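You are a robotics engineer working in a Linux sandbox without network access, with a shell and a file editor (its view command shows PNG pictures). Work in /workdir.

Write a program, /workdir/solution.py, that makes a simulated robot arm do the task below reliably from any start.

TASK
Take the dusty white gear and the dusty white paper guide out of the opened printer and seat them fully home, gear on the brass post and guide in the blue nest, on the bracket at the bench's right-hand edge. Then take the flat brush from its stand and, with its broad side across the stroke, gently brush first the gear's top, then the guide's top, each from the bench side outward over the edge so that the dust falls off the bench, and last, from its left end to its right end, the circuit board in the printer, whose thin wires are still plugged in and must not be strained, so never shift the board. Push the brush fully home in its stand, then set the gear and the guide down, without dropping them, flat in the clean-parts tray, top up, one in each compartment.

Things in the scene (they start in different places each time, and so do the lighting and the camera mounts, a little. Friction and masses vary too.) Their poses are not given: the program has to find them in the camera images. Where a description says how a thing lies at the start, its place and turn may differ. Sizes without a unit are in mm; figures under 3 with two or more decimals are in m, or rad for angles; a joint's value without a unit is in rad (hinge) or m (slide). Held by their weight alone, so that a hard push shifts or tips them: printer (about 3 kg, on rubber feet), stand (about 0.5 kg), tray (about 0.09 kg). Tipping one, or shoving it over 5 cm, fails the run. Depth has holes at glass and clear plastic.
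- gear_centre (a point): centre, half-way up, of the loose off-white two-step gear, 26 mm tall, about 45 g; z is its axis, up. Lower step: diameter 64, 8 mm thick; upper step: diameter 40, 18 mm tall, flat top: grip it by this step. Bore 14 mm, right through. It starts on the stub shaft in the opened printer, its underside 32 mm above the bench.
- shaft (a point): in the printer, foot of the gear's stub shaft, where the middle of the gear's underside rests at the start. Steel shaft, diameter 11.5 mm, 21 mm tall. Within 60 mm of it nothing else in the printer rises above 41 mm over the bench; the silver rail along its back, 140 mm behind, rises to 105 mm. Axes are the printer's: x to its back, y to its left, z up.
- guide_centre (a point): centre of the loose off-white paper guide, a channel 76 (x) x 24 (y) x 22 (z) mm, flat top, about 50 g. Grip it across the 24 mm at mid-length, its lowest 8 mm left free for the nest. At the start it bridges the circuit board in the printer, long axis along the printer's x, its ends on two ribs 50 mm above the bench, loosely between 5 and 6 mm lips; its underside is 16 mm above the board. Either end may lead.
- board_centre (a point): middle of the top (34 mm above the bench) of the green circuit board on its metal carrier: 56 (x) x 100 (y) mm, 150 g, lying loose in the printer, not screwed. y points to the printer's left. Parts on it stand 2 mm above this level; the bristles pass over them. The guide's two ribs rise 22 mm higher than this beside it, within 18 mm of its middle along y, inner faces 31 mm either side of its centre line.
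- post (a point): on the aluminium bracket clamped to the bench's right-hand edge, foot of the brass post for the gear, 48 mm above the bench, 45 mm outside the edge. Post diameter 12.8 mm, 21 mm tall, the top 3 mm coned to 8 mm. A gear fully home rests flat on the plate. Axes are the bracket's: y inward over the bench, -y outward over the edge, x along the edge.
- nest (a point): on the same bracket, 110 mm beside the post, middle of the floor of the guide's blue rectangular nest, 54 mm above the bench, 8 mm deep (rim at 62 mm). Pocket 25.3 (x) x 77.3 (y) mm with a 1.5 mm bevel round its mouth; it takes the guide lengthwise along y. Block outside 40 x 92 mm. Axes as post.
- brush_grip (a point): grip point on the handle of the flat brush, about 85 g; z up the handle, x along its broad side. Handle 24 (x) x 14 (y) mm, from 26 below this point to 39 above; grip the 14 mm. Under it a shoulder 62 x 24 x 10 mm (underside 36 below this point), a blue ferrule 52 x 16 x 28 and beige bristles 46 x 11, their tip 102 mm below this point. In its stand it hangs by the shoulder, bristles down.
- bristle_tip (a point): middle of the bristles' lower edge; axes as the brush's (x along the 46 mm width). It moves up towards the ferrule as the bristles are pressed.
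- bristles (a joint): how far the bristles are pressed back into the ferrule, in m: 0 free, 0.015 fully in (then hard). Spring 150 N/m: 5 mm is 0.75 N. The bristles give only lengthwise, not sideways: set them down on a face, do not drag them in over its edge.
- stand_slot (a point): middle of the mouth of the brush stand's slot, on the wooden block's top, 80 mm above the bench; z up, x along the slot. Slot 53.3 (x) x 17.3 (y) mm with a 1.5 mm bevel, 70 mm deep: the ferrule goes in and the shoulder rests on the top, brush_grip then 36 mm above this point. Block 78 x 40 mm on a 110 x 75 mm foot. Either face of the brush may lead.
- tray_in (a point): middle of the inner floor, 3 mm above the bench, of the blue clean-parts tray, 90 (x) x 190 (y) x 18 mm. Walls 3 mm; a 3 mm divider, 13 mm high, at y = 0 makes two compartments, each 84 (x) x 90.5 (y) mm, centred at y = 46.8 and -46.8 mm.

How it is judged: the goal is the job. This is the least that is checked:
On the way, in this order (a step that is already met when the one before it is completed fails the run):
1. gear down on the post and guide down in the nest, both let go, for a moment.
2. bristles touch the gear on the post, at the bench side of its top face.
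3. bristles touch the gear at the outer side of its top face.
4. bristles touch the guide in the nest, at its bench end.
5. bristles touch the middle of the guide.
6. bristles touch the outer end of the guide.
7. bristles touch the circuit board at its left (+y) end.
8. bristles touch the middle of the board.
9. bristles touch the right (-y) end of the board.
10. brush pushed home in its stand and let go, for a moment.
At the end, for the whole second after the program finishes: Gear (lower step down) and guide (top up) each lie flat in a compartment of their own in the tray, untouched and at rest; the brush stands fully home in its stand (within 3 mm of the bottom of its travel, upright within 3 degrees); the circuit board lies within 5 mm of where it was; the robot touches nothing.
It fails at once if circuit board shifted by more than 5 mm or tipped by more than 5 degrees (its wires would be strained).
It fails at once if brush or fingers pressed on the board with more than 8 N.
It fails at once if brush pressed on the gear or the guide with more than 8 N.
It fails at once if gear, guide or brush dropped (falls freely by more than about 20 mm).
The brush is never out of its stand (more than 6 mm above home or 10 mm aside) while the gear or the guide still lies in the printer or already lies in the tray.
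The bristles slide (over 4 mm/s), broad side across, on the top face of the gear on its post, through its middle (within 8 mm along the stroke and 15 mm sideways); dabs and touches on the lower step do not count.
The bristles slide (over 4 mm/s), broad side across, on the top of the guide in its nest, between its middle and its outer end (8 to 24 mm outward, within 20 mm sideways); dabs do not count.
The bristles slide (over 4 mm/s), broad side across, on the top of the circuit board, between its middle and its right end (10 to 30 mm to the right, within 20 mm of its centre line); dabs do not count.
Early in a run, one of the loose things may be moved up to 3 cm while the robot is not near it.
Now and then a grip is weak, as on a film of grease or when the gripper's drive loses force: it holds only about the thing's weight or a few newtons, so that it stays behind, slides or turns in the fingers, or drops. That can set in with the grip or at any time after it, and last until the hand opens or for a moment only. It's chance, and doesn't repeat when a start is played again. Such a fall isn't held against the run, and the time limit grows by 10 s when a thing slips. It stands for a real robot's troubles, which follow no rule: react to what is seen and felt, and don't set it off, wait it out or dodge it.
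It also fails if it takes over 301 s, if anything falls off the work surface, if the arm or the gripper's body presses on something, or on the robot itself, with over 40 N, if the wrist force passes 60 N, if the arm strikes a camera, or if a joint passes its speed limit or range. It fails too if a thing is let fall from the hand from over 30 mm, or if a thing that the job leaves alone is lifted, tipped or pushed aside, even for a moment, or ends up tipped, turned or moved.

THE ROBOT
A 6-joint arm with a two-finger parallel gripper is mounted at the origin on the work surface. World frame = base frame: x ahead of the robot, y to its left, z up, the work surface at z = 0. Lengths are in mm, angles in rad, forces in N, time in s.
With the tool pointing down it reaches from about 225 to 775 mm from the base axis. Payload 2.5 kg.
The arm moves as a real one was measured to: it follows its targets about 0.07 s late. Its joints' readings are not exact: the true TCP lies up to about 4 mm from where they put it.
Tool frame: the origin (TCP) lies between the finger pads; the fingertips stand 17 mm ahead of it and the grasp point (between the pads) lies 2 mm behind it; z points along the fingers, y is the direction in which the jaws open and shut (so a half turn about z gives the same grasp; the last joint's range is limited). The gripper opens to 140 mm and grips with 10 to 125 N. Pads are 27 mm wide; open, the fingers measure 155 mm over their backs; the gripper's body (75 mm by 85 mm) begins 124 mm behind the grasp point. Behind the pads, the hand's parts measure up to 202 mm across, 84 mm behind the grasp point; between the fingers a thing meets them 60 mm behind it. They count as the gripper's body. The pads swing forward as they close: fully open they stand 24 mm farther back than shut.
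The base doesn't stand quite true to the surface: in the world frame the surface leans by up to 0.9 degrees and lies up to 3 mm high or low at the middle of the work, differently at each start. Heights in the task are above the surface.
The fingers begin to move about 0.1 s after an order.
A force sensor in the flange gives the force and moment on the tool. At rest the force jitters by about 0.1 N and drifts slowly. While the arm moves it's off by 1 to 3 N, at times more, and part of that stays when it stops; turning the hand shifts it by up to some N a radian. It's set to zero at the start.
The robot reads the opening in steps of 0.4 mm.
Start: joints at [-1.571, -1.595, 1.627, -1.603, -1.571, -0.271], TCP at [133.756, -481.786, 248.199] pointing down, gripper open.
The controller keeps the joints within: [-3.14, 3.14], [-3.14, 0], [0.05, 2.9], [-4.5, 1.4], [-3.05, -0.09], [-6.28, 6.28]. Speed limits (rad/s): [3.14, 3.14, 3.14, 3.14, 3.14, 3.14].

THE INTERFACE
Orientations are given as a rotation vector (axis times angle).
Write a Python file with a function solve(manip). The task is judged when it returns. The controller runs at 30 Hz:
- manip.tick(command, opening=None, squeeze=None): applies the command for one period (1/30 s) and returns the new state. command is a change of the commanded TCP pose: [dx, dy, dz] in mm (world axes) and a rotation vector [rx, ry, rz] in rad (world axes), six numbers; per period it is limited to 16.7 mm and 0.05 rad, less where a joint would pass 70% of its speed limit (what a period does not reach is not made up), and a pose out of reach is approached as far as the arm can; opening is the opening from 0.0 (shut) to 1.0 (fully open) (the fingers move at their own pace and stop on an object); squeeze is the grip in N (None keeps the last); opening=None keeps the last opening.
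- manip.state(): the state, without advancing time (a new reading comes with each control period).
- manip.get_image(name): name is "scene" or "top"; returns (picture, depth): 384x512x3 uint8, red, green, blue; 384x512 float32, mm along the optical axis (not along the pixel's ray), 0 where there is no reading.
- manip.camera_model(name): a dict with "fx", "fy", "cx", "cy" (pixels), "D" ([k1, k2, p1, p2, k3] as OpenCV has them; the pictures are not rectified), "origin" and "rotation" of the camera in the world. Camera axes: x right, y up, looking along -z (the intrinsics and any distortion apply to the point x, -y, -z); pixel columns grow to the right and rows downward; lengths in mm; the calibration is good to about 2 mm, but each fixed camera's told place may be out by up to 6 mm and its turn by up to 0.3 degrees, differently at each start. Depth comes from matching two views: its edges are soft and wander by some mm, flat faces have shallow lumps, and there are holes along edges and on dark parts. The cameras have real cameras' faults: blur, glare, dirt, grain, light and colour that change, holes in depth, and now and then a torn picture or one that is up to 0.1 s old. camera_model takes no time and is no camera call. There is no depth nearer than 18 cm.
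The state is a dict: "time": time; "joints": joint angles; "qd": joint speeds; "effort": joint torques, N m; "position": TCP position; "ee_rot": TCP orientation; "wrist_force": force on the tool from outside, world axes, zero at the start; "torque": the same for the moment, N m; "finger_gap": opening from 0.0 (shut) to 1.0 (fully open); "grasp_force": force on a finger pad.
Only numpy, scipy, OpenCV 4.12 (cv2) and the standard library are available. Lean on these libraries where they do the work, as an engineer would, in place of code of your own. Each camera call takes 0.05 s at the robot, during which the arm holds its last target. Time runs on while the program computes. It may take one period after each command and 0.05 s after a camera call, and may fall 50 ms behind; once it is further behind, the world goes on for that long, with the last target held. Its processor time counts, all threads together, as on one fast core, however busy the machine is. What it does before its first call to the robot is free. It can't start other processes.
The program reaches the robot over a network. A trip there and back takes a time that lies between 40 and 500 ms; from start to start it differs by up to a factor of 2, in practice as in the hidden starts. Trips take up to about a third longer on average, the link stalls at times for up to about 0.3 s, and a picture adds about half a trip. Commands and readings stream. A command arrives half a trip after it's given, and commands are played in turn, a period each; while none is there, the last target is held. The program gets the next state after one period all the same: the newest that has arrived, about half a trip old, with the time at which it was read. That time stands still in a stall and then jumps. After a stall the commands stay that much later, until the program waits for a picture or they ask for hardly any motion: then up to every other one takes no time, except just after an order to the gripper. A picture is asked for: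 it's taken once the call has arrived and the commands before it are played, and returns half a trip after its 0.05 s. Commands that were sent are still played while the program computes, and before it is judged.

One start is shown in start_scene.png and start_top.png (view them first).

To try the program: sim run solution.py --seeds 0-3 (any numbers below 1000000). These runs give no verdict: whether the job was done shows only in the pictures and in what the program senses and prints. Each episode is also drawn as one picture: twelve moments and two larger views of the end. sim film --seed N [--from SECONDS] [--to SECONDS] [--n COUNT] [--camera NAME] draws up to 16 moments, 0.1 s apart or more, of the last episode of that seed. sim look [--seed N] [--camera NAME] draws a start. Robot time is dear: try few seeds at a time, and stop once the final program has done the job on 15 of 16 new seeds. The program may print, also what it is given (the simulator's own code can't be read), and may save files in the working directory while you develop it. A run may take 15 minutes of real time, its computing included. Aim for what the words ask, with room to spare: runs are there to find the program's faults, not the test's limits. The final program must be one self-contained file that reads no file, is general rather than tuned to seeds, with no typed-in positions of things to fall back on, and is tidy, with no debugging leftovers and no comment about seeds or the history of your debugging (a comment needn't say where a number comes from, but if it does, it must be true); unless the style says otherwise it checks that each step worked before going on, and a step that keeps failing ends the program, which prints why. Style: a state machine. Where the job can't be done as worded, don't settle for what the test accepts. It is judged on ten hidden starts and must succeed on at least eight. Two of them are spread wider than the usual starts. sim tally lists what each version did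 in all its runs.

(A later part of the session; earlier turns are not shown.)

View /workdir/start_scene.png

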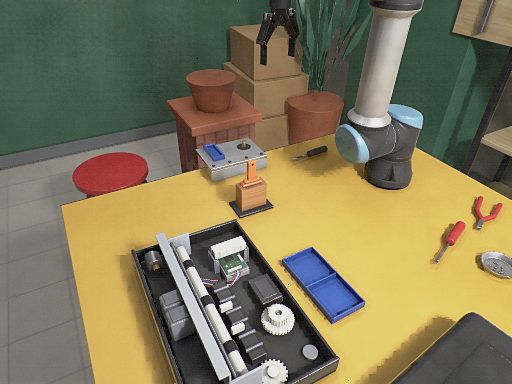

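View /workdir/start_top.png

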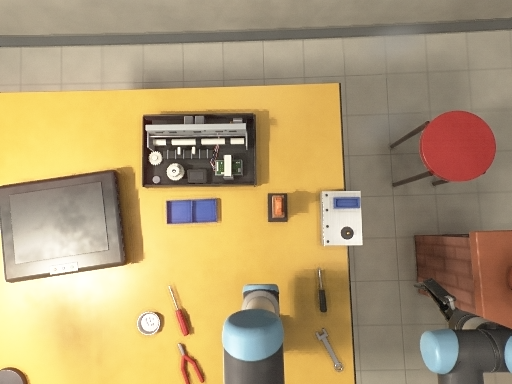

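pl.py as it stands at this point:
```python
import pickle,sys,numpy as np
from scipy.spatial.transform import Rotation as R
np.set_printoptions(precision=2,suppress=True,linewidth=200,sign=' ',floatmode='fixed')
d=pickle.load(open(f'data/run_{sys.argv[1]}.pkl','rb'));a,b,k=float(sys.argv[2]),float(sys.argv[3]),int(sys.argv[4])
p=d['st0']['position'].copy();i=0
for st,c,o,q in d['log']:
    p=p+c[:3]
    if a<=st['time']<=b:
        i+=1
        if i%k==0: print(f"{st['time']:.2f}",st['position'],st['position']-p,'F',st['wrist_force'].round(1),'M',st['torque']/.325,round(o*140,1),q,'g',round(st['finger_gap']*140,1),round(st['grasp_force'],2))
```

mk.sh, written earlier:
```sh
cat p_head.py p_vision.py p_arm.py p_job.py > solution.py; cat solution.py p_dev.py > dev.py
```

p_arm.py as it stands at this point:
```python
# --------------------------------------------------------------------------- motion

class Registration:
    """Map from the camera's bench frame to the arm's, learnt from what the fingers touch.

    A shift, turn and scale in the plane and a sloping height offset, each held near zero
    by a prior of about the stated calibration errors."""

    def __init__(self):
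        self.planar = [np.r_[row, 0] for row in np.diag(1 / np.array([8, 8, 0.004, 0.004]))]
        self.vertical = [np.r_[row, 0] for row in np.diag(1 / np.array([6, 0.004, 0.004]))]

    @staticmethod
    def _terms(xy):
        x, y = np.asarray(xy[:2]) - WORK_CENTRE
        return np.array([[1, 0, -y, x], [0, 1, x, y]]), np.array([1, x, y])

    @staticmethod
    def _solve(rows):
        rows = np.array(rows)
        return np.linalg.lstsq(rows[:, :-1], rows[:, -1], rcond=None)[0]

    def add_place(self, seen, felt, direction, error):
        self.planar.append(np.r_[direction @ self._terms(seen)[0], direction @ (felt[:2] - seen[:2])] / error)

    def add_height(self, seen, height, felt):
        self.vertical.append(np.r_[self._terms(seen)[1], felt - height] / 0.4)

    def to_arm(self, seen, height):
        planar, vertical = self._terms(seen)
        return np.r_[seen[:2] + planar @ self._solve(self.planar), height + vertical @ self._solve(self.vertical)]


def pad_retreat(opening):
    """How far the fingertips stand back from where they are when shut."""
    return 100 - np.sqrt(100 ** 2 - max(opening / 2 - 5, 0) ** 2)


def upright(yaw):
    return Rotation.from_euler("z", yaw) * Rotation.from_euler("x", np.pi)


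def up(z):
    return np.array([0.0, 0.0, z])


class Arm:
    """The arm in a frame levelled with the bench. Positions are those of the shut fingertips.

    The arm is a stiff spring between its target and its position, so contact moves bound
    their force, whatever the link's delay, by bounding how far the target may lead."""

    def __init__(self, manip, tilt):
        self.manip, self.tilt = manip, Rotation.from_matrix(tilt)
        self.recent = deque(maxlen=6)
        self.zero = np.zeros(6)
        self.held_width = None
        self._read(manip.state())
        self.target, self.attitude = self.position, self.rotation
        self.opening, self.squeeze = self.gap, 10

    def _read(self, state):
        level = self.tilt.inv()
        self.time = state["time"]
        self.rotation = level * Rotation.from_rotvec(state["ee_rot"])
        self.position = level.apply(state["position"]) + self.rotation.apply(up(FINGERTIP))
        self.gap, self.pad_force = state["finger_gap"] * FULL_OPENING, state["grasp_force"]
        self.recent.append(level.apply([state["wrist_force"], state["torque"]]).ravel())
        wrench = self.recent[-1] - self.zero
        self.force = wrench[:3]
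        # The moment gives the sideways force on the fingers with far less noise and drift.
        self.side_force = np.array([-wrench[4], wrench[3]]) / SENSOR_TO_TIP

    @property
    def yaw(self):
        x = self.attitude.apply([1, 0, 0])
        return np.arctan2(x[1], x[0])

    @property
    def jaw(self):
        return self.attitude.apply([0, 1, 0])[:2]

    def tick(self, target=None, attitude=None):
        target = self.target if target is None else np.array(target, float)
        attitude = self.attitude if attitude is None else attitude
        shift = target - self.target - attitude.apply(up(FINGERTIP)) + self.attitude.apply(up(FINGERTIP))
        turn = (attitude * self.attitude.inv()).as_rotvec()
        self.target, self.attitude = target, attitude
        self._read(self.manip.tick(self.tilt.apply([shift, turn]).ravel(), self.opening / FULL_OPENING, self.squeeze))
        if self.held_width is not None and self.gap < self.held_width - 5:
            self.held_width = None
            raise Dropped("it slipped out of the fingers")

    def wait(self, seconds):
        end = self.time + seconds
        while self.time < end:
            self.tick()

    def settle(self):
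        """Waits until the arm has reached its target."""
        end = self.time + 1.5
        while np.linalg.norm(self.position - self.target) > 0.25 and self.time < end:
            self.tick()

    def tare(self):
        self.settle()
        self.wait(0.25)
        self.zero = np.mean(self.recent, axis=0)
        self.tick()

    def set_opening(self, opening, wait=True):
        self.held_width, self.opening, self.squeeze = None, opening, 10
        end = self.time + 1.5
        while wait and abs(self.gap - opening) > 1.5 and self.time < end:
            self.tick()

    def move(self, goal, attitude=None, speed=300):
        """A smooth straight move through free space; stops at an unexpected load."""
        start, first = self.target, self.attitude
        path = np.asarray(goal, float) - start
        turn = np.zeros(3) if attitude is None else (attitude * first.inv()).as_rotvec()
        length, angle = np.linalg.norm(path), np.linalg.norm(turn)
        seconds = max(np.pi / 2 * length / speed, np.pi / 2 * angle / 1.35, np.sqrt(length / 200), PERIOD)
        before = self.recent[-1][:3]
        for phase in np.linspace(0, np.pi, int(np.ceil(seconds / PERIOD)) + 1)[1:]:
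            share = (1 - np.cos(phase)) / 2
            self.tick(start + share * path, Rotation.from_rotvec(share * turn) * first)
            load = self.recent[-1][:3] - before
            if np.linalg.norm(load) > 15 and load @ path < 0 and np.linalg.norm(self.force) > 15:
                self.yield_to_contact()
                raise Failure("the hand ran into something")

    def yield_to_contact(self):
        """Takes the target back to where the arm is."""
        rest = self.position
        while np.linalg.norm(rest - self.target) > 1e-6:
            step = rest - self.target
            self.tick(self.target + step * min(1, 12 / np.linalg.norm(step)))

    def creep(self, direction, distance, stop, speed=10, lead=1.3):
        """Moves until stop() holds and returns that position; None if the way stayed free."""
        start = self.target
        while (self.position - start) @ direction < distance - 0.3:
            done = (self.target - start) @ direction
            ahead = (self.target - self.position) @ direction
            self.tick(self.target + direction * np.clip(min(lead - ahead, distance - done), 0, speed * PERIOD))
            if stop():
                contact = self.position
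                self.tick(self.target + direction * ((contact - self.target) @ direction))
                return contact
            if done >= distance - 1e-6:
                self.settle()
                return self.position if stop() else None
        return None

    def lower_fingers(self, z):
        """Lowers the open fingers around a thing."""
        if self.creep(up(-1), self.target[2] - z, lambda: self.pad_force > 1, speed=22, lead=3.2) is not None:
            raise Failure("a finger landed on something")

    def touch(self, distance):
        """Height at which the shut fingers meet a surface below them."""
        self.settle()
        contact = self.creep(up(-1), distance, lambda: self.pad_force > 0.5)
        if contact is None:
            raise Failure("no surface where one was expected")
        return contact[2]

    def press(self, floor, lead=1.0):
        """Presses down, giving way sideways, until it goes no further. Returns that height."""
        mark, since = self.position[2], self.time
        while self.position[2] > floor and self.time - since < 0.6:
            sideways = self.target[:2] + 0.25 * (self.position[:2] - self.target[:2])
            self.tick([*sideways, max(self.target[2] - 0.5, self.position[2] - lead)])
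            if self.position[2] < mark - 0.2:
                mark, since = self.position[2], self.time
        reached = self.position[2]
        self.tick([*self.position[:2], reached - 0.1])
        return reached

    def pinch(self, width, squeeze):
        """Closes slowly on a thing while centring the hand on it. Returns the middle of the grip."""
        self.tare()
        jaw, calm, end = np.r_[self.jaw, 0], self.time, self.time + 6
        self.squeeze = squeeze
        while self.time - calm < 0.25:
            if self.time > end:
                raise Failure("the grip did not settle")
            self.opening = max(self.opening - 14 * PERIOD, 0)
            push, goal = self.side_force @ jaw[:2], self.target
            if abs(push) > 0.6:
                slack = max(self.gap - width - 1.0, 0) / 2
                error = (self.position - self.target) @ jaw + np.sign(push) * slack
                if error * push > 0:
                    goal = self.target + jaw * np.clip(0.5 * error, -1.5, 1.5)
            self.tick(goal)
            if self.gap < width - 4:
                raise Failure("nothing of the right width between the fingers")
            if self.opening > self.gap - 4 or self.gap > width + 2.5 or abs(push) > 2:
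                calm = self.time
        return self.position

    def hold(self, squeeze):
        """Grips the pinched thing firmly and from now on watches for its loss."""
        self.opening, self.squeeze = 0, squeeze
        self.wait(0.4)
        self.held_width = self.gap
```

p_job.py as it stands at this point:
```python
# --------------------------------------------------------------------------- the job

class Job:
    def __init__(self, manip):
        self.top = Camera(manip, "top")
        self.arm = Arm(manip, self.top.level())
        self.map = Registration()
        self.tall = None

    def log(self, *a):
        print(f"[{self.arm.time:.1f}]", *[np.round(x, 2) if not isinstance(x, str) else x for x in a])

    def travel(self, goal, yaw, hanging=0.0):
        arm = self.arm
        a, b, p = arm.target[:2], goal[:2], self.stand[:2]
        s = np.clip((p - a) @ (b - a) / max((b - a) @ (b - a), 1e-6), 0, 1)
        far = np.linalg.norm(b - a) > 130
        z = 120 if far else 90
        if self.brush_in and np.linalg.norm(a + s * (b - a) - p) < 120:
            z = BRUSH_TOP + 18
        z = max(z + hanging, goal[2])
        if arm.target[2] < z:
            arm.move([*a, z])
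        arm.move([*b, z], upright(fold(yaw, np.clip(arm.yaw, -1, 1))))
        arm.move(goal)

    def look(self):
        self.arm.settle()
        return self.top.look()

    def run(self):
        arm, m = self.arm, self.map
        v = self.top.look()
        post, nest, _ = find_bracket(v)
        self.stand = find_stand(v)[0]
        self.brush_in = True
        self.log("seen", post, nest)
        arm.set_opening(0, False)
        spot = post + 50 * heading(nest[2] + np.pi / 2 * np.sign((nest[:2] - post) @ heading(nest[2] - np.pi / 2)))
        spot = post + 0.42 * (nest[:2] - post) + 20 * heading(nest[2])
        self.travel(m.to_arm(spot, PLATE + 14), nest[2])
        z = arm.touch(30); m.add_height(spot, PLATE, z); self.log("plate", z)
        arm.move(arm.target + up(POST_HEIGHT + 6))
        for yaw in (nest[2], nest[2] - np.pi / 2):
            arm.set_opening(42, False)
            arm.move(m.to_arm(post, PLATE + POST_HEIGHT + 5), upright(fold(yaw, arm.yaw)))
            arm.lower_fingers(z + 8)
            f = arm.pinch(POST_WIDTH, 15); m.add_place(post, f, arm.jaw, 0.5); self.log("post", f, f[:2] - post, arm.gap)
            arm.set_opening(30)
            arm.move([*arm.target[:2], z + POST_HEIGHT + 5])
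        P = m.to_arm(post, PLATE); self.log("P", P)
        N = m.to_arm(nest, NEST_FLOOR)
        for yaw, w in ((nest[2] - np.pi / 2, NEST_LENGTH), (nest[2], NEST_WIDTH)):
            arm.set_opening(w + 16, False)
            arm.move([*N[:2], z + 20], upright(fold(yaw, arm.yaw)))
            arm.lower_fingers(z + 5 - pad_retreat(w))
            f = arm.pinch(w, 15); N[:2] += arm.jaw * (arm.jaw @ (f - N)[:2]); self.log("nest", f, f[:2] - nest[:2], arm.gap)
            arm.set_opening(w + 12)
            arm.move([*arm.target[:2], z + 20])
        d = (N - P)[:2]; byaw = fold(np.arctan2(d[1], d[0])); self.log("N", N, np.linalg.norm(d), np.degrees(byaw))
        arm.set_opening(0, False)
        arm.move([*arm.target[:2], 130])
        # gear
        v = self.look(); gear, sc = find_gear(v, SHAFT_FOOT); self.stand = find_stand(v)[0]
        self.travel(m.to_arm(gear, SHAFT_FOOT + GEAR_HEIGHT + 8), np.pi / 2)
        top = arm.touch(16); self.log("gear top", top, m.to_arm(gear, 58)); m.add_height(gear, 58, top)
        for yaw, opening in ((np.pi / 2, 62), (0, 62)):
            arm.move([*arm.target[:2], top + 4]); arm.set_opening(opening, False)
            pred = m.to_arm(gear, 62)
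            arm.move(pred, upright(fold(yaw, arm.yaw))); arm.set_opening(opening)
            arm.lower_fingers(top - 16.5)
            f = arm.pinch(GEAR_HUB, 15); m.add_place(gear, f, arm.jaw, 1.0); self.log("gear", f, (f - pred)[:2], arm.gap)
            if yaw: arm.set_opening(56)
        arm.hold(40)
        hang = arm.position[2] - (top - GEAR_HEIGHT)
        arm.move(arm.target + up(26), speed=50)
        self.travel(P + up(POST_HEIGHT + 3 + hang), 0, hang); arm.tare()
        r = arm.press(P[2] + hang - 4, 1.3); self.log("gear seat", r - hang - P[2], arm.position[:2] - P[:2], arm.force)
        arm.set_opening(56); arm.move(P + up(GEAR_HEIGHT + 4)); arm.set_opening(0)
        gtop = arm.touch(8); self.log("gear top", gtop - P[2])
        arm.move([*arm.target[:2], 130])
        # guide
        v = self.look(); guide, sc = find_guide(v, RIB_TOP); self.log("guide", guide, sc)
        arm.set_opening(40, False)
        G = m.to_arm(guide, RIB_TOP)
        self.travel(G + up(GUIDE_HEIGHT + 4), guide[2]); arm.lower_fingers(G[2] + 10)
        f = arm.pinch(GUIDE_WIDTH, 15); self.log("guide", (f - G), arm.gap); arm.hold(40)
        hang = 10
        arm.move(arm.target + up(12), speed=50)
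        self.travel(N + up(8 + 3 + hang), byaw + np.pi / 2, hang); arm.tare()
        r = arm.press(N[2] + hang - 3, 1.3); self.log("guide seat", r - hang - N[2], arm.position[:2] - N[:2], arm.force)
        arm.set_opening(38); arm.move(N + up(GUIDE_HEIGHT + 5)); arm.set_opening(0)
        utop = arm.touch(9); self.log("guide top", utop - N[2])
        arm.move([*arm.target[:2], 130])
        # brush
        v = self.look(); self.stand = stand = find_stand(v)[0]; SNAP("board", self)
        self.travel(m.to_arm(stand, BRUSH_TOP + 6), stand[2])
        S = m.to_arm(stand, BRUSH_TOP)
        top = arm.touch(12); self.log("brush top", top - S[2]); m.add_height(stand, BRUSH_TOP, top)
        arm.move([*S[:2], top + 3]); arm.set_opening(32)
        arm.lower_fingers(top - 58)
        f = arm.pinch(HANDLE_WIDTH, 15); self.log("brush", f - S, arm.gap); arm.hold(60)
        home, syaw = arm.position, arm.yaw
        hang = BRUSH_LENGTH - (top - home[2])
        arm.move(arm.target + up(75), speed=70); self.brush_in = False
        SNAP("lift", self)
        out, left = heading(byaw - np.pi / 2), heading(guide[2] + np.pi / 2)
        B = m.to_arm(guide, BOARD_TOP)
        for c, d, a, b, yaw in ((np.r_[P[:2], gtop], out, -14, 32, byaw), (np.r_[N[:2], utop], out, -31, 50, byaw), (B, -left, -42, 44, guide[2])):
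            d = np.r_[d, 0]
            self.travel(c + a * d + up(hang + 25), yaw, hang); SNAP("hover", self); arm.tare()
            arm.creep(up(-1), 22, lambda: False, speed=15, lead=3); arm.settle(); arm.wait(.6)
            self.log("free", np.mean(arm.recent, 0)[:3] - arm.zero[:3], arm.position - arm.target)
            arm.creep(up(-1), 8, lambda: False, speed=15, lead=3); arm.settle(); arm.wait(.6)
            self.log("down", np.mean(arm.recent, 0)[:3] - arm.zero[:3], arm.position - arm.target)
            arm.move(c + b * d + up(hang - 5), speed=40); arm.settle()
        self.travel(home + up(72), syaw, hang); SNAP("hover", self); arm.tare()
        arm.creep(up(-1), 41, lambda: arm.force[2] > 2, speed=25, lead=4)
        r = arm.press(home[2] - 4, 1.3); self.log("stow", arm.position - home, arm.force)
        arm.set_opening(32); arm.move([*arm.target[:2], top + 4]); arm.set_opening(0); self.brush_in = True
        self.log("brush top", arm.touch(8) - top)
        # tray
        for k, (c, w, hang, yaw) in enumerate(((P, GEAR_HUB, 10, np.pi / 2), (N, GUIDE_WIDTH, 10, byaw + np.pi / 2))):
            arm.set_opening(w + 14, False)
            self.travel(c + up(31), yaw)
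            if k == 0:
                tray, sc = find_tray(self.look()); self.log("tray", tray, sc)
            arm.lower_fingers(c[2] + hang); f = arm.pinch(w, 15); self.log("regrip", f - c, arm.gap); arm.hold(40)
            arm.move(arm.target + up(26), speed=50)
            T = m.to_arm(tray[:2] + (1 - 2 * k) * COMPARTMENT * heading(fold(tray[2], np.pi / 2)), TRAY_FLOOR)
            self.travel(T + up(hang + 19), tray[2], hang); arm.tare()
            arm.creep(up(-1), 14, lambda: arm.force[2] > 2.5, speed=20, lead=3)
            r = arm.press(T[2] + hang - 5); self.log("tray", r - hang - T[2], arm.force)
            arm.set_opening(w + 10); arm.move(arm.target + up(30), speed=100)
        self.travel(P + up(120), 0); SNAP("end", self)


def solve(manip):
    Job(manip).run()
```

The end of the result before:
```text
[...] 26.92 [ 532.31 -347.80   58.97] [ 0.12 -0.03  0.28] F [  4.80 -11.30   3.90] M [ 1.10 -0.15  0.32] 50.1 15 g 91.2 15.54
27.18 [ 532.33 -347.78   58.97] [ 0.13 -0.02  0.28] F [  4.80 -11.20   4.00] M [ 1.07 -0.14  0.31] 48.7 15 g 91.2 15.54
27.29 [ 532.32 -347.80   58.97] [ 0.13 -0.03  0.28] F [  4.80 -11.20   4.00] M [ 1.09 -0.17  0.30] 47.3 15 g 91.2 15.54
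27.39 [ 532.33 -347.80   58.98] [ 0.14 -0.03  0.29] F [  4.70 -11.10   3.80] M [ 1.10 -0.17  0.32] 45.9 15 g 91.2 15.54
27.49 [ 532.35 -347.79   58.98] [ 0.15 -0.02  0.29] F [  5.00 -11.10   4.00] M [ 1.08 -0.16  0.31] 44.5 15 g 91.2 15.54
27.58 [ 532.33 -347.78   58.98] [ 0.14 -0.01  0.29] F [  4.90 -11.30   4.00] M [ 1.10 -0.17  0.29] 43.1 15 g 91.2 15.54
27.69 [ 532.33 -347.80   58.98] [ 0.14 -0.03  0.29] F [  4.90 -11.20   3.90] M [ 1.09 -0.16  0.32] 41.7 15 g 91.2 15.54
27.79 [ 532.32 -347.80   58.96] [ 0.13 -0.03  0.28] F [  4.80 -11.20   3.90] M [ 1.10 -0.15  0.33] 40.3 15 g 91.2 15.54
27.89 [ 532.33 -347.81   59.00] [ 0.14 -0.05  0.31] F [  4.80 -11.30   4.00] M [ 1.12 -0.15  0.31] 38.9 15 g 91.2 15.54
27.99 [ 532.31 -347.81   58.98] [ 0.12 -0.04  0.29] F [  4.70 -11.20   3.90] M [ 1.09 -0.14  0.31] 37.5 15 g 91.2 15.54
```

```bash
cd /workdir; python3 - <<'E'
s=open('p_arm.py').read()
a=s.index("    def pinch(");b=s.index("    def hold(")
s=s[:a]+'''    def pinch(self, width):
        """Closes slowly on a thing while centring the hand on it. Returns the middle of the grip."""
        self.tare()
        jaw, end = np.r_[self.jaw, 0], self.time + 6
        mark, since = self.position, self.time
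        self.squeeze = 15
        while self.time - since < 0.3:
            if self.time > end:
                raise Failure("the grip did not settle")
            self.opening = max(self.opening - 15 * PERIOD, self.gap - 5, 0)
            push, goal = self.side_force @ jaw[:2], self.target
            if abs(push) > 0.5:
                slack = max(self.gap - width, 0) / 2
                error = (self.position - self.target) @ jaw + np.sign(push) * slack
                if error * push > 0:
                    goal = self.target + jaw * np.clip(0.5 * error, -1.5, 1.5)
            self.tick(goal)
            if self.gap < width - 6:
                raise Failure("nothing of the right width between the fingers")
            if self.pad_force < 1 or self.gap > width + 2 or abs((self.position - mark) @ jaw) > 0.1:
                mark, since = self.position, self.time
        return self.position

'''+s[b:]
open('p_arm.py','w').write(s)
s=open('p_job.py').read()
s=s.replace(", 15);",");")
open('p_job.py','w').write(s)
E
sh mk.sh; time sim run dev.py --seeds 0
```

```text
seed 0: ran (47.15 s, 0.93 s of it while the program computed)
  peaks (forces smoothed over 0.04 s; joint_speed as a share of its limit): {'wrist_N': 22.55, 'joint_speed': 0.43}
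  printed:
    run_368985
    [0.5] seen [ 427.61 -343.29] [ 537.29 -346.05    1.56]
    [6.1] plate 49.51
    [11.0] post [ 422.33 -343.23   57.56] [-5.28  0.05] 11.4
    [17.9] post [ 422.29 -345.87   57.64] [-5.32 -2.58] 11.4
    [18.6] P [ 422.33 -345.86   49.5 ]
    [23.3] nest [ 532.18 -347.23   46.01] [-5.12 -1.19] 91.18
    [30.1] nest [ 532.4  -347.22   53.55] [-4.89 -1.18] 39.3
    [30.9] N [ 532.4  -347.24   55.5 ] 110.07 -0.72
    [38.1] gear top 59.18 [648.35 190.13  59.41]
    [42.3] gear [648.39 190.13  42.83] [ 0.04 -0.  ] 39.3
    Traceback (most recent call last):
      File "/workdir/dev.py", line 646, in solve
        try: _solve(r)
             ~~~~~~^^^
      File "/workdir/dev.py", line 626, in solve
        Job(manip).run()
        ~~~~~~~~~~~~~~^^
      File "/workdir/dev.py", line 558, in run
        arm.lower_fingers(top - 16.5)
        ~~~~~~~~~~~~~~~~~^^^^^^^^^^^^
      File "/workdir/dev.py", line 436, in lower_fingers
        raise Failure("a finger landed on something")
    program.Failure: a finger landed on something
seed 0 drawn, picture: /workdir/pics/film_7_0.png
1 run

real	1m24.398s
user	0m0.030s
sys	0m0.016s
```

```bash
cd /workdir; python3 pl.py 368985 11 18.3 5; python3 pl.py 368985 40.5 48 4
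```

```text
11.14 [ 422.40 -343.96   70.74] [ 0.00 -0.02  0.06] F [ 1.30 -0.20  1.50] M [ 0.31  0.22 -0.02] 30.0 10 g 11.4 14.57
11.31 [ 422.40 -343.94   70.68] [-0.00  0.00  0.01] F [ 1.60 -0.60 -0.10] M [-0.14 -0.18 -0.03] 30.0 10 g 28.7 0.0
11.47 [ 422.38 -343.94   70.70] [-0.03  0.09 -8.97] F [ 1.40 -0.60 -0.60] M [-0.14 -0.15 -0.01] 30.0 10 g 29.9 0.0
11.63 [ 422.31 -343.89   77.88] [ -0.11   0.22 -10.80] F [ 1.30 -1.20  0.60] M [-0.14 -0.12 -0.01] 30.0 10 g 29.9 0.0
11.81 [ 422.59 -344.29   88.49] [ 0.17 -0.17 -0.19] F [ 1.90 -0.50  0.00] M [-0.10 -0.22 -0.00] 42.0 10 g 29.9 0.0
11.96 [ 422.46 -344.14   88.74] [ 0.03 -0.03  0.06] F [ 3.00 -0.60 -1.10] M [-0.07 -0.24  0.02] 42.0 10 g 42.1 0.0
12.14 [ 422.42 -344.13   88.68] [-0.01 -0.02  0.00] F [ 3.10 -1.40 -1.10] M [-0.18 -0.26 -0.00] 42.0 10 g 42.1 0.0
12.31 [ 422.44 -344.11   88.68] [ 0.01  0.00  0.00] F [ 3.70 -1.40 -0.40] M [-0.16 -0.37  0.01] 42.0 10 g 42.1 0.0
12.47 [ 422.42 -344.13   88.68] [-0.01 -0.01  0.01] F [ 3.90 -1.30  0.00] M [-0.33 -0.50  0.04] 42.0 10 g 42.1 0.0
12.64 [ 422.43 -344.11   88.68] [ 0.00 -0.00  0.01] F [ 4.60 -3.30 -0.00] M [-0.44 -0.59  0.06] 42.0 10 g 42.1 0.0
12.81 [ 422.45 -344.13   88.71] [ 0.02 -0.02  0.03] F [ 5.30 -5.00 -0.40] M [-0.61 -0.60  0.10] 42.0 10 g 42.1 0.0
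12.97 [ 422.45 -344.11   88.68] [ 0.01  0.00  0.01] F [ 7.20 -8.00 -0.00] M [-0.83 -0.69  0.11] 42.0 10 g 42.1 0.0
13.13 [ 422.45 -344.12   88.68] [ 0.01 -0.01  0.01] F [ 5.70 -9.10 -0.10] M [-0.99 -0.59  0.15] 42.0 10 g 42.1 0.0
13.31 [ 422.44 -344.11   88.68] [ 0.00 -0.00  0.01] F [  5.30 -10.00  -0.90] M [-1.09 -0.53  0.20] 42.0 10 g 42.1 0.0
13.47 [ 422.44 -344.11   88.67] [-0.01  0.00 -0.00] F [  4.50 -10.20  -0.20] M [-1.11 -0.55  0.22] 42.0 10 g 42.1 0.0
13.64 [ 422.48 -344.15   88.57] [ 0.04 -0.07  3.10] F [  5.10 -11.70  -0.70] M [-1.25 -0.55  0.23] 42.0 10 g 42.1 0.0
13.81 [ 422.41 -344.03   85.64] [-0.03  0.02  2.57] F [  5.00 -10.70  -0.20] M [-1.16 -0.57  0.22] 42.0 10 g 42.1 0.0
13.97 [ 422.47 -344.09   83.35] [ 0.03 -0.05  2.44] F [  3.80 -10.40   1.30] M [-1.17 -0.46  0.20] 42.0 10 g 42.1 0.0
14.12 [ 422.46 -344.03   81.28] [ 0.03 -0.02  3.00] F [  4.90 -10.20   0.10] M [-1.16 -0.53  0.22] 42.0 10 g 42.1 0.0
14.31 [ 422.43 -343.99   78.49] [ 0.00 -0.01  2.81] F [  4.70 -10.50   0.10] M [-1.17 -0.48  0.22] 42.0 10 g 42.1 0.0
14.47 [ 422.42 -343.98   75.86] [-0.00 -0.02  2.70] F [  5.30 -11.10  -0.00] M [-1.22 -0.54  0.26] 42.0 10 g 42.1 0.0
14.64 [ 422.43 -343.99   73.41] [ 0.01 -0.05  2.62] F [  5.10 -11.30  -0.80] M [-1.23 -0.56  0.22] 42.0 10 g 42.1 0.0
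14.80 [ 422.42 -343.95   71.15] [-0.00 -0.01  0.48] F [  5.20 -10.90  -0.20] M [-1.20 -0.59  0.22] 42.0 10 g 42.1 0.0
14.97 [ 422.42 -343.92   70.66] [ 0.00  0.02 -0.02] F [  5.20 -11.00   0.10] M [-1.21 -0.56  0.24] 42.0 10 g 42.1 0.0
15.14 [ 422.42 -343.94   70.67] [-0.01 -0.00 -0.01] F [  5.20 -10.80  -0.10] M [-1.22 -0.55  0.23] 42.0 10 g 42.1 0.0
15.31 [ 422.43 -343.95   70.68] [ 0.01 -0.01  0.01] F [  5.20 -10.90   0.00] M [-1.21 -0.56  0.23] 39.5 15 g 42.1 0.0
15.47 [ 422.43 -343.95   70.68] [ 0.01 -0.01  0.01] F [  5.30 -11.00  -0.20] M [-1.23 -0.55  0.24] 37.0 15 g 39.7 0.0
15.64 [ 422.42 -343.94   70.68] [-0.00 -0.00  0.01] F [  5.30 -11.00  -0.00] M [-1.22 -0.56  0.25] 34.5 15 g 37.3 0.0
15.81 [ 422.43 -343.93   70.68] [ 0.01  0.00  0.00] F [  5.20 -11.20  -0.00] M [-1.21 -0.58  0.22] 32.0 15 g 34.6 0.0
15.97 [ 422.43 -343.94   70.68] [ 0.01  0.00  0.00] F [  5.10 -10.70   0.00] M [-1.21 -0.57  0.21] 29.5 15 g 32.2 0.0
16.14 [ 422.41 -343.93   70.67] [-0.01  0.01 -0.01] F [  5.40 -10.90  -0.00] M [-1.21 -0.55  0.23] 27.0 15 g 29.9 0.0
16.31 [ 422.43 -343.95   70.69] [ 0.01 -0.01  0.01] F [  5.20 -11.20  -0.00] M [-1.20 -0.55  0.24] 24.5 15 g 27.1 0.0
16.40 [ 422.42 -343.93   70.67] [ 0.00  0.01 -0.00] F [  5.10 -11.00  -0.10] M [-1.22 -0.56  0.23] 22.0 15 g 25.9 0.0
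16.63 [ 422.42 -343.92   70.66] [ 0.00  0.02 -0.01] F [  5.20 -11.10   0.00] M [-1.20 -0.55  0.25] 19.5 15 g 23.2 0.0
16.81 [ 422.43 -343.93   70.68] [ 0.01  0.01  0.01] F [  5.00 -10.70  -0.10] M [-1.24 -0.55  0.23] 17.0 15 g 20.8 0.0
16.98 [ 422.42 -343.93   70.68] [ 0.00  0.01 -0.00] F [  5.20 -10.90  -0.00] M [-1.21 -0.56  0.23] 14.5 15 g 18.1 0.0
17.14 [ 422.40 -344.52   70.77] [-0.00  1.52  0.12] F [  6.40 -16.80  -2.80] M [-8.08 -1.56  0.26] 12.0 15 g 15.7 3.36
17.31 [ 422.35 -346.21   70.72] [-0.05  0.08  0.07] F [  4.90 -13.60  -0.70] M [-3.95 -0.67  0.20] 9.5 15 g 13.4 1.3
17.46 [ 422.36 -346.47   70.79] [-0.04 -0.01  0.14] F [  4.50 -12.90   0.30] M [-2.99 -0.06  0.27] 7.0 15 g 11.4 14.22
17.64 [ 422.37 -346.55   70.79] [-0.03 -0.06  0.13] F [  4.10 -11.30   1.40] M [-1.01  0.44  0.23] 6.4 15 g 11.4 14.82
17.81 [ 422.36 -346.57   70.77] [-0.04 -0.08  0.12] F [  3.80 -10.80   1.40] M [-0.76  0.48  0.23] 6.4 15 g 11.4 14.83
17.98 [ 422.38 -346.55   70.78] [-0.02 -0.06  0.13] F [  3.70 -10.80   1.60] M [-0.74  0.47  0.22] 30.0 10 g 11.4 14.83
18.14 [ 422.36 -346.55   70.76] [-0.04 -0.06  0.11] F [  4.50 -11.40  -0.90] M [-1.18 -0.46  0.23] 30.0 10 g 13.8 0.0
40.59 [ 648.40  189.55   60.72] [ 0.00 -0.01  0.01] F [ -5.30 -14.10  -0.30] M [-1.58  0.51  0.46] 59.5 15 g 62.1 0.0
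40.73 [ 648.39  189.56   60.71] [-0.01  0.01 -0.00] F [ -5.20 -14.00  -0.20] M [-1.54  0.53  0.45] 57.5 15 g 60.5 0.0
40.87 [ 648.40  189.55   60.73] [ 0.00 -0.01  0.02] F [ -5.30 -13.80  -0.30] M [-1.54  0.54  0.49] 55.5 15 g 58.2 0.0
41.00 [ 648.40  189.55   60.72] [-0.00 -0.01  0.01] F [ -5.40 -14.00  -0.30] M [-1.56  0.53  0.44] 53.5 15 g 56.2 0.0
41.13 [ 648.40  189.56   60.71] [-0.00  0.00  0.00] F [ -5.30 -14.00  -0.10] M [-1.55  0.54  0.46] 51.5 15 g 54.2 0.0
41.27 [ 648.38  189.56   60.71] [-0.01  0.01 -0.00] F [ -5.20 -13.90  -0.20] M [-1.55  0.54  0.45] 49.5 15 g 52.3 0.0
41.40 [ 648.41  189.54   60.73] [ 0.01 -0.01  0.02] F [ -5.20 -14.20  -0.00] M [-1.56  0.56  0.46] 47.5 15 g 50.3 0.0
41.52 [ 648.40  189.56   60.72] [ 0.00  0.00  0.01] F [ -5.30 -14.10  -0.20] M [-1.54  0.54  0.46] 45.5 15 g 48.7 0.0
41.67 [ 648.41  189.55   60.73] [ 0.01 -0.01  0.02] F [ -5.10 -14.00  -0.30] M [-1.54  0.52  0.43] 43.5 15 g 46.4 0.0
41.80 [ 648.39  189.58   60.73] [-0.01  0.02  0.02] F [ -5.20 -14.20  -0.00] M [-1.55  0.54  0.45] 41.5 15 g 44.4 0.0
41.93 [ 648.41  189.56   60.72] [ 0.01  0.00  0.01] F [ -5.40 -14.00  -0.10] M [-1.55  0.51  0.46] 39.5 15 g 42.4 0.0
42.07 [ 648.40  189.55   60.72] [ 0.00 -0.00  0.00] F [ -5.40 -13.80   0.90] M [-1.58  0.80  0.44] 37.5 15 g 40.5 2.72
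42.20 [ 648.47  189.56   60.89] [ 0.07  0.00  0.18] F [ -5.70 -14.00   1.00] M [-1.64  0.99  0.43] 35.5 15 g 39.3 14.63
42.33 [ 648.46  189.55   60.87] [ 0.06 -0.01  0.16] F [ -5.70 -14.40   1.00] M [-1.60  0.98  0.45] 34.3 15 g 39.3 14.63
42.47 [ 648.44  189.57   60.86] [ 0.04  0.02  0.14] F [ -5.50 -14.10   1.30] M [-1.63  0.95  0.46] 56.0 10 g 39.3 14.63
42.59 [ 648.41  189.57   60.74] [ 0.01  0.01  0.03] F [ -5.00 -14.30  -0.30] M [-1.62  0.54  0.46] 56.0 10 g 53.4 0.0
42.73 [ 648.40  189.57   60.71] [-0.00  0.05 -4.23] F [ -5.10 -14.30  -0.50] M [-1.57  0.50  0.41] 56.0 10 g 55.8 0.0
42.87 [ 648.17  189.47   63.55] [ -0.25   0.07 -13.43] F [ -4.50 -13.80  -2.00] M [-1.61  0.54  0.46] 56.0 10 g 55.8 0.0
43.00 [ 648.42  189.36   75.03] [-0.00  0.01 -6.18] F [ -4.90 -13.80   0.50] M [-1.54  0.51  0.45] 62.0 10 g 55.8 0.0
43.13 [ 648.68  189.39   81.39] [ 0.25  0.03  0.18] F [ -4.90 -14.30  -0.10] M [-1.58  0.48  0.44] 62.0 10 g 55.8 0.0
43.27 [ 648.44  189.35   81.27] [ 0.02 -0.01  0.06] F [ -4.90 -13.90  -0.40] M [-1.50  0.52  0.43] 62.0 10 g 62.1 0.0
43.40 [ 648.43  189.35   81.21] [ 0.00 -0.00 -0.01] F [ -5.10 -14.30  -0.80] M [-1.53  0.54  0.47] 62.0 10 g 62.1 0.0
43.53 [ 648.43  189.37   81.22] [-0.00  0.01  0.01] F [ -7.00 -13.70  -0.50] M [-1.55  0.67  0.49] 62.0 10 g 62.1 0.0
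43.67 [ 648.44  189.35   81.22] [ 0.00 -0.00  0.00] F [ -6.20 -13.50  -0.50] M [-1.42  0.75  0.47] 62.0 10 g 62.1 0.0
43.80 [ 648.43  189.35   81.21] [-0.01 -0.00 -0.01] F [ -7.30 -12.30   0.20] M [-1.36  0.76  0.44] 62.0 10 g 62.1 0.0
43.88 [ 648.44  189.35   81.21] [-0.01 -0.01 -0.00] F [ -7.00 -12.40  -0.40] M [-1.31  0.79  0.40] 62.0 10 g 62.1 0.0
44.07 [ 648.45  189.36   81.22] [ 0.01 -0.00  0.01] F [ -8.80 -10.90  -1.00] M [-1.21  0.91  0.45] 62.0 10 g 62.1 0.0
44.20 [ 648.44  189.36   81.21] [-0.01  0.00 -0.00] F [-8.40 -9.00  0.20] M [-1.05  0.92  0.36] 62.0 10 g 62.1 0.0
44.33 [ 648.46  189.35   81.23] [ 0.01 -0.01  0.01] F [-10.80  -7.60  -1.30] M [-0.89  1.06  0.35] 62.0 10 g 62.1 0.0
44.47 [ 648.45  189.34   81.22] [-0.00 -0.01  0.01] F [-8.80 -5.60 -1.10] M [-0.74  0.93  0.29] 62.0 10 g 62.1 0.0
44.60 [ 648.45  189.34   81.22] [-0.01 -0.02  0.00] F [-8.20 -6.40  0.40] M [-0.71  0.92  0.26] 62.0 10 g 62.1 0.0
44.73 [ 648.45  189.36   81.22] [-0.00  0.00 -0.00] F [-8.60 -5.00 -1.80] M [-0.58  0.92  0.22] 62.0 10 g 62.1 0.0
44.86 [ 649.10  178.38   81.20] [  0.65 -10.99   1.45] F [-9.50 -4.90 -0.40] M [-0.94  0.89  0.24] 62.0 10 g 62.1 0.0
45.00 [ 649.67  168.71   81.21] [  1.21 -20.68   3.01] F [-8.70 -5.10  0.20] M [-1.02  0.93  0.27] 62.0 10 g 62.1 0.0
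45.13 [ 649.69  168.10   79.18] [  1.24 -21.30   2.18] F [-9.10 -5.00  0.20] M [-0.68  0.85  0.25] 62.0 10 g 62.1 0.0
45.26 [ 649.63  168.19   77.75] [  1.18 -21.23   2.64] F [-8.60 -4.30  0.20] M [-0.64  0.86  0.25] 62.0 10 g 62.1 0.0
45.35 [ 649.65  168.22   76.09] [  1.20 -21.21   3.00] F [-9.00 -4.40 -0.20] M [-0.62  0.94  0.27] 62.0 10 g 62.1 0.0
45.53 [ 649.63  168.26   73.61] [  1.18 -21.20   2.28] F [-8.80 -4.50 -0.40] M [-0.65  0.90  0.24] 62.0 10 g 62.1 0.0
45.56 [ 649.64  168.25   73.22] [  1.19 -21.21   3.00] F [-9.10 -4.90  0.40] M [-0.61  0.91  0.25] 62.0 10 g 62.1 0.0
```

```bash
cd /workdir; python3 - <<'E'
import pickle,numpy as np
from scipy.spatial.transform import Rotation as R
np.set_printoptions(precision=4,suppress=True,linewidth=200)
d=pickle.load(open('data/run_368985.pkl','rb'))
for st,c,o,q in d['log']:
    if 44.4<st['time']<45.3: print(round(st['time'],3),st['position'].round(2),st['joints'],c,R.from_rotvec(st['ee_rot']).as_euler('xyz',degrees=True).round(2))
E
```

View /workdir/pics/film_7_0.png

```text
44.433 [648.44 189.35  81.22] [ 0.0796 -1.0993  1.4469 -1.9179 -1.5611  5.9777] [ 0.0006 -0.      0.0001 -0.      0.0003 -0.0274] [-179.46   -0.14   22.07]
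44.467 [648.45 189.34  81.22] [ 0.0796 -1.0993  1.4469 -1.9179 -1.5611  6.0154] [ 0.0005 -0.      0.0001 -0.      0.0002 -0.0253] [-179.46   -0.12   19.9 ]
44.492 [648.44 189.34  81.2 ] [ 0.0796 -1.0993  1.4469 -1.9179 -1.5611  6.0429] [ 0.0005 -0.      0.0001 -0.      0.0002 -0.0232] [-179.45   -0.1    18.33]
44.533 [648.46 189.37  81.25] [ 0.0797 -1.0993  1.4468 -1.9179 -1.5611  6.0867] [ 0.0004 -0.      0.0001 -0.      0.0002 -0.0209] [-179.45   -0.09   15.82]
44.558 [648.45 189.36  81.22] [ 0.0797 -1.0993  1.4468 -1.9179 -1.5611  6.1117] [ 0.0004 -0.      0.0001 -0.      0.0002 -0.0186] [-179.45   -0.07   14.39]
44.6 [648.45 189.34  81.22] [ 0.0796 -1.0993  1.4468 -1.9179 -1.5611  6.1512] [ 0.0003 -0.      0.0001 -0.      0.0002 -0.0163] [-179.45   -0.05   12.12]
44.633 [648.46 189.35  81.22] [ 0.0796 -1.0993  1.4468 -1.9179 -1.5611  6.1807] [ 0.0003 -0.      0.0001 -0.      0.0001 -0.0139] [-179.45   -0.03   10.43]
44.667 [648.45 189.36  81.22] [ 0.0796 -1.0993  1.4468 -1.9179 -1.5611  6.2083] [ 0.0002 -0.      0.0001 -0.      0.0001 -0.0114] [-179.44   -0.02    8.85]
44.7 [648.45 189.35  81.22] [ 0.0796 -1.0993  1.4468 -1.9179 -1.5611  6.2338] [ 0.0002 -0.      0.     -0.      0.0001 -0.0089] [-179.44   -0.      7.39]
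44.725 [648.45 189.36  81.22] [ 0.0796 -1.0993  1.4468 -1.9179 -1.5611  6.2515] [ 0.0001 -0.      0.     -0.      0.0001 -0.0064] [-179.44    0.01    6.38]
44.758 [648.47 188.62  81.22] [ 0.078  -1.0999  1.4477 -1.9182 -1.5599  6.2691] [ 0.0001 -0.      0.     -0.      0.     -0.0038] [-179.38    0.02    5.27]
44.8 [648.62 185.13  81.17] [ 0.0709 -1.1021  1.4512 -1.9192 -1.5563  6.2781] [ 0.     -0.      0.     -0.      0.     -0.0013] [-179.17    0.04    4.35]
44.833 [648.9  181.25  81.18] [ 0.0634 -1.1043  1.4545 -1.9202 -1.5532  6.2806] [-0.0009  0.0071 -0.7333  0.      0.      0.    ] [-178.99    0.05    3.78]
44.858 [649.1  178.38  81.2 ] [ 0.0579 -1.1059  1.4569 -1.9209 -1.5509  6.2814] [-0.0009  0.0071 -0.7333  0.      0.      0.    ] [-178.86    0.05    3.42]
44.9 [649.36 174.26  81.2 ] [ 0.05   -1.1082  1.4604 -1.9219 -1.5475  6.282 ] [-0.0009  0.0071 -0.7333  0.      0.      0.    ] [-178.67    0.06    2.93]
44.933 [649.54 171.73  81.24] [ 0.045  -1.1096  1.4625 -1.9226 -1.5454  6.2821] [-0.0009  0.0071 -0.7333  0.      0.      0.    ] [-178.54    0.06    2.64]
44.958 [649.63 170.25  81.27] [ 0.0422 -1.1105  1.4637 -1.923  -1.5442  6.2822] [-0.0001  0.0008 -0.0815  0.      0.      0.    ] [-178.48    0.06    2.47]
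45.0 [649.67 168.71  81.21] [ 0.0392 -1.1113  1.4652 -1.9234 -1.5429  6.2823] [0. 0. 0. 0. 0. 0.] [-178.4     0.07    2.3 ]
45.033 [649.74 168.14  81.04] [ 0.0381 -1.1115  1.466  -1.9242 -1.5424  6.2823] [0. 0. 0. 0. 0. 0.] [-178.37    0.06    2.23]
45.058 [649.77 168.01  80.73] [ 0.0378 -1.1114  1.4667 -1.9251 -1.5422  6.2823] [-0.0002  0.0015 -0.1564  0.      0.      0.    ] [-178.36    0.06    2.22]
45.1 [649.72 168.03  79.92] [ 0.0377 -1.1108  1.468  -1.9269 -1.542   6.2823] [-0.0004  0.003  -0.3087  0.      0.      0.    ] [-178.35    0.06    2.21]
45.133 [649.69 168.1   79.18] [ 0.0378 -1.1102  1.469  -1.9285 -1.542   6.2823] [-0.0009  0.0071 -0.7333  0.      0.      0.    ] [-178.35    0.06    2.21]
45.167 [649.61 168.12  78.55] [ 0.0378 -1.1096  1.4699 -1.9297 -1.542   6.2823] [-0.0009  0.0071 -0.7333  0.      0.      0.    ] [-178.35    0.08    2.22]
45.183 [649.6  168.13  78.38] [ 0.0378 -1.1095  1.4701 -1.93   -1.5419  6.2823] [-0.0009  0.0069 -0.7155  0.      0.      0.    ] [-178.35    0.08    2.22]
45.217 [649.59 168.15  78.11] [ 0.0379 -1.1093  1.4705 -1.9306 -1.542   6.2823] [-0.0002  0.0017 -0.1751  0.      0.      0.    ] [-178.35    0.08    2.22]
45.258 [649.63 168.19  77.75] [ 0.0379 -1.1089  1.471  -1.9316 -1.542   6.2823] [-0.0003  0.0026 -0.266   0.      0.      0.    ] [-178.35    0.07    2.22]
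```

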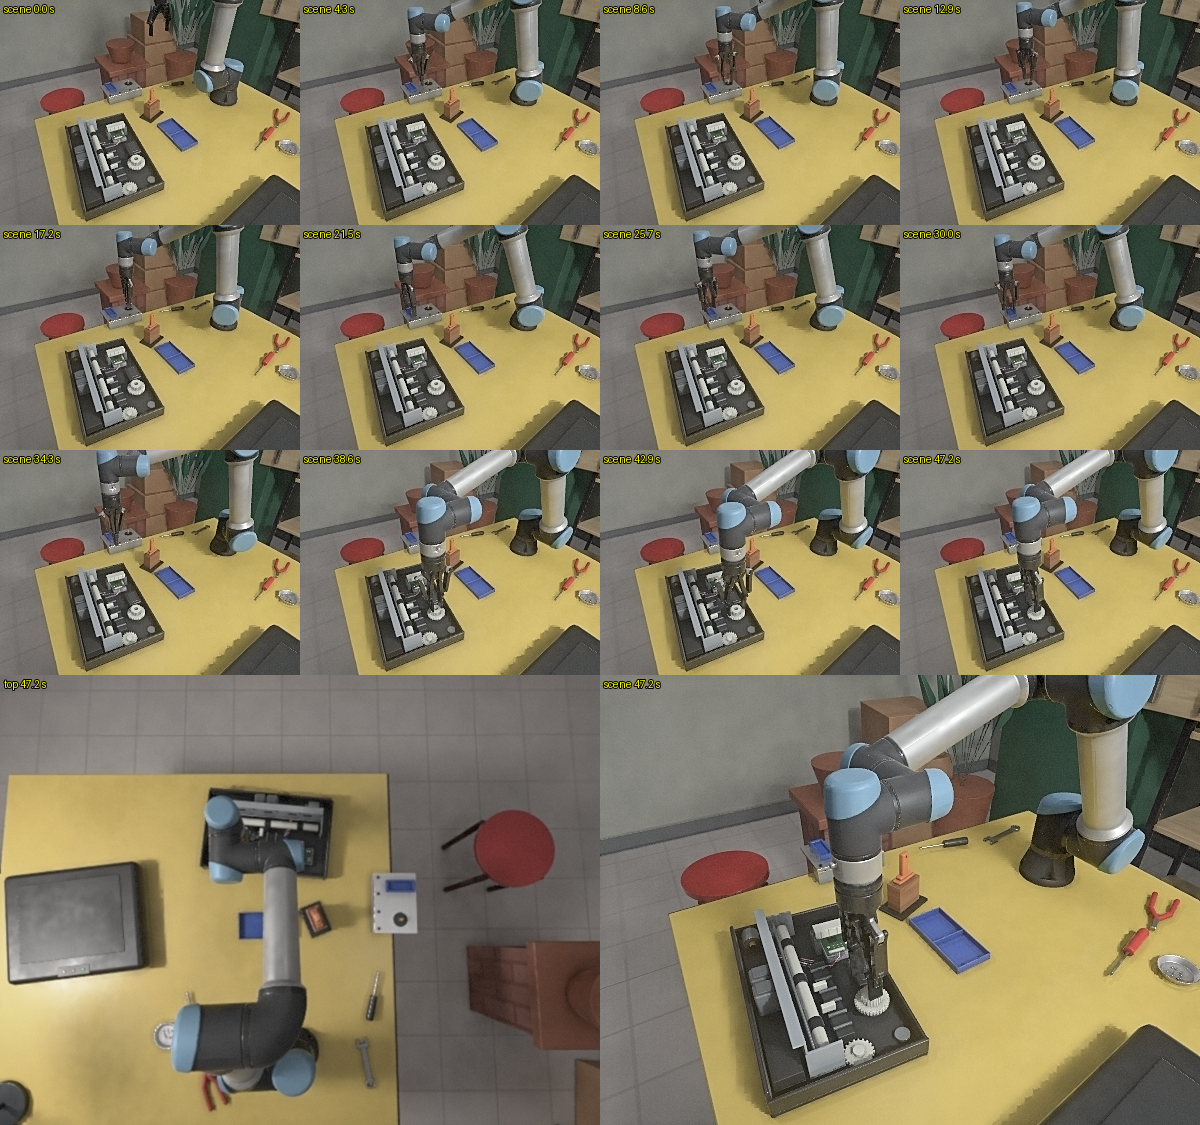

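```bash
cd /workdir; python3 - <<'E'
s=open('p_arm.py').read()
s=s.replace('''def upright(yaw):
    return Rotation.from_euler("z", yaw) * Rotation.from_euler("x", np.pi)
''','''def attitude(yaw, lean):
    """The tool pointing down, turned by yaw and leant about the direction of its jaws."""
    return Rotation.from_euler("xyz", [np.pi, lean, yaw])


def wrist(yaw):
    """Of the two equal grips, the one that keeps the last joint near the middle of its range."""
    return fold(yaw, -np.pi / 8)
''')
s=s.replace('''        self.target, self.attitude = self.position, self.rotation
''','''        self.target, self.attitude = self.position, self.rotation
        self.yaw, self.lean = self.rotation.as_euler("xyz")[2], 0.0
''')
a=s.index("    @property\n    def yaw");b=s.index("        self._read(self.manip.tick")
s=s[:a]+'''    @property
    def jaw(self):
        return heading(self.yaw + np.pi / 2)

    def tick(self, target=None):
        target = self.target if target is None else np.array(target, float)
        wanted = attitude(self.yaw, self.lean)
        shift = target - self.target - wanted.apply(up(FINGERTIP)) + self.attitude.apply(up(FINGERTIP))
        turn = (wanted * self.attitude.inv()).as_rotvec()
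        self.target, self.attitude = target, wanted
'''+s[b:]
s=s.replace("def move(self, goal, attitude=None, speed=300):","def move(self, goal, yaw=None, lean=None, speed=300):")
s=s.replace("start, first = self.target, self.attitude","start, first = self.target, np.array([self.yaw, self.lean])")
s=s.replace("turn = np.zeros(3) if attitude is None else (attitude * first.inv()).as_rotvec()","turn = [self.yaw if yaw is None else yaw, self.lean if lean is None else lean] - first")
s=s.replace("            self.tick(start + share * path, Rotation.from_rotvec(share * turn) * first)","            self.yaw, self.lean = first + share * turn\n            self.tick(start + share * path)")
s=s.replace('''            load = self.recent[-1][:3] - before
            if np.linalg.norm(load) > 15 and load @ path < 0 and np.linalg.norm(self.force) > 15:
''','''            jolt = self.recent[-1][:3] - self.recent[0][:3]
            if phase > 0.8 and jolt @ path < -12 * length:
''').replace("        before = self.recent[-1][:3]\n","")
s=s.replace("if phase > 0.8 and jolt @ path < -12 * length:","if length > 5 and jolt @ path < -12 * length:")
open('p_arm.py','w').write(s)
s=open('p_job.py').read()
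s=s.replace("upright(fold(yaw, np.clip(arm.yaw, -1, 1)))","wrist(yaw)").replace("upright(fold(yaw, arm.yaw))","wrist(yaw)")
open('p_job.py','w').write(s)
E
sh mk.sh; time sim run dev.py --seeds 0-1
```

```text
seed 0: ran (8.19 s, 0.88 s of it while the program computed)
  peaks (forces smoothed over 0.04 s; joint_speed as a share of its limit): {'wrist_N': 17.76, 'joint_speed': 0.25}
  printed:
    run_368985
    [0.5] seen [ 427.58 -343.3 ] [ 537.31 -346.04    1.56]
    [6.6] plate 49.45
    Traceback (most recent call last):
      File "/workdir/dev.py", line 648, in solve
        try: _solve(r)
             ~~~~~~^^^
      File "/workdir/dev.py", line 628, in solve
        Job(manip).run()
        ~~~~~~~~~~~~~~^^
      File "/workdir/dev.py", line 532, in run
        arm.move(arm.target + up(POST_HEIGHT + 6))
        ~~~~~~~~^^^^^^^^^^^^^^^^^^^^^^^^^^^^^^^^^^
      File "/workdir/dev.py", line 410, in move
        raise Failure("the hand ran into something")
    program.Failure: the hand ran into something
seed 1: ran (7.21 s, 0.4 s of it while the program computed)
  peaks (forces smoothed over 0.04 s; joint_speed as a share of its limit): {'wrist_N': 17.14, 'joint_speed': 0.25}
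  printed:
    run_366712
    [0.6] seen [ 404.07 -364.08] [ 510.35 -370.11    1.56]
    [5.5] plate 54.38
    Traceback (most recent call last):
      File "/workdir/dev.py", line 648, in solve
        try: _solve(r)
             ~~~~~~^^^
      File "/workdir/dev.py", line 628, in solve
        Job(manip).run()
        ~~~~~~~~~~~~~~^^
      File "/workdir/dev.py", line 532, in run
        arm.move(arm.target + up(POST_HEIGHT + 6))
        ~~~~~~~~^^^^^^^^^^^^^^^^^^^^^^^^^^^^^^^^^^
      File "/workdir/dev.py", line 410, in move
        raise Failure("the hand ran into something")
    program.Failure: the hand ran into something
seed 0 drawn, picture: /workdir/pics/film_9_0.png
seed 1 drawn, picture: /workdir/pics/film_9_1.png
2 run

real	0m21.565s
user	0m0.059s
sys	0m0.016s
```

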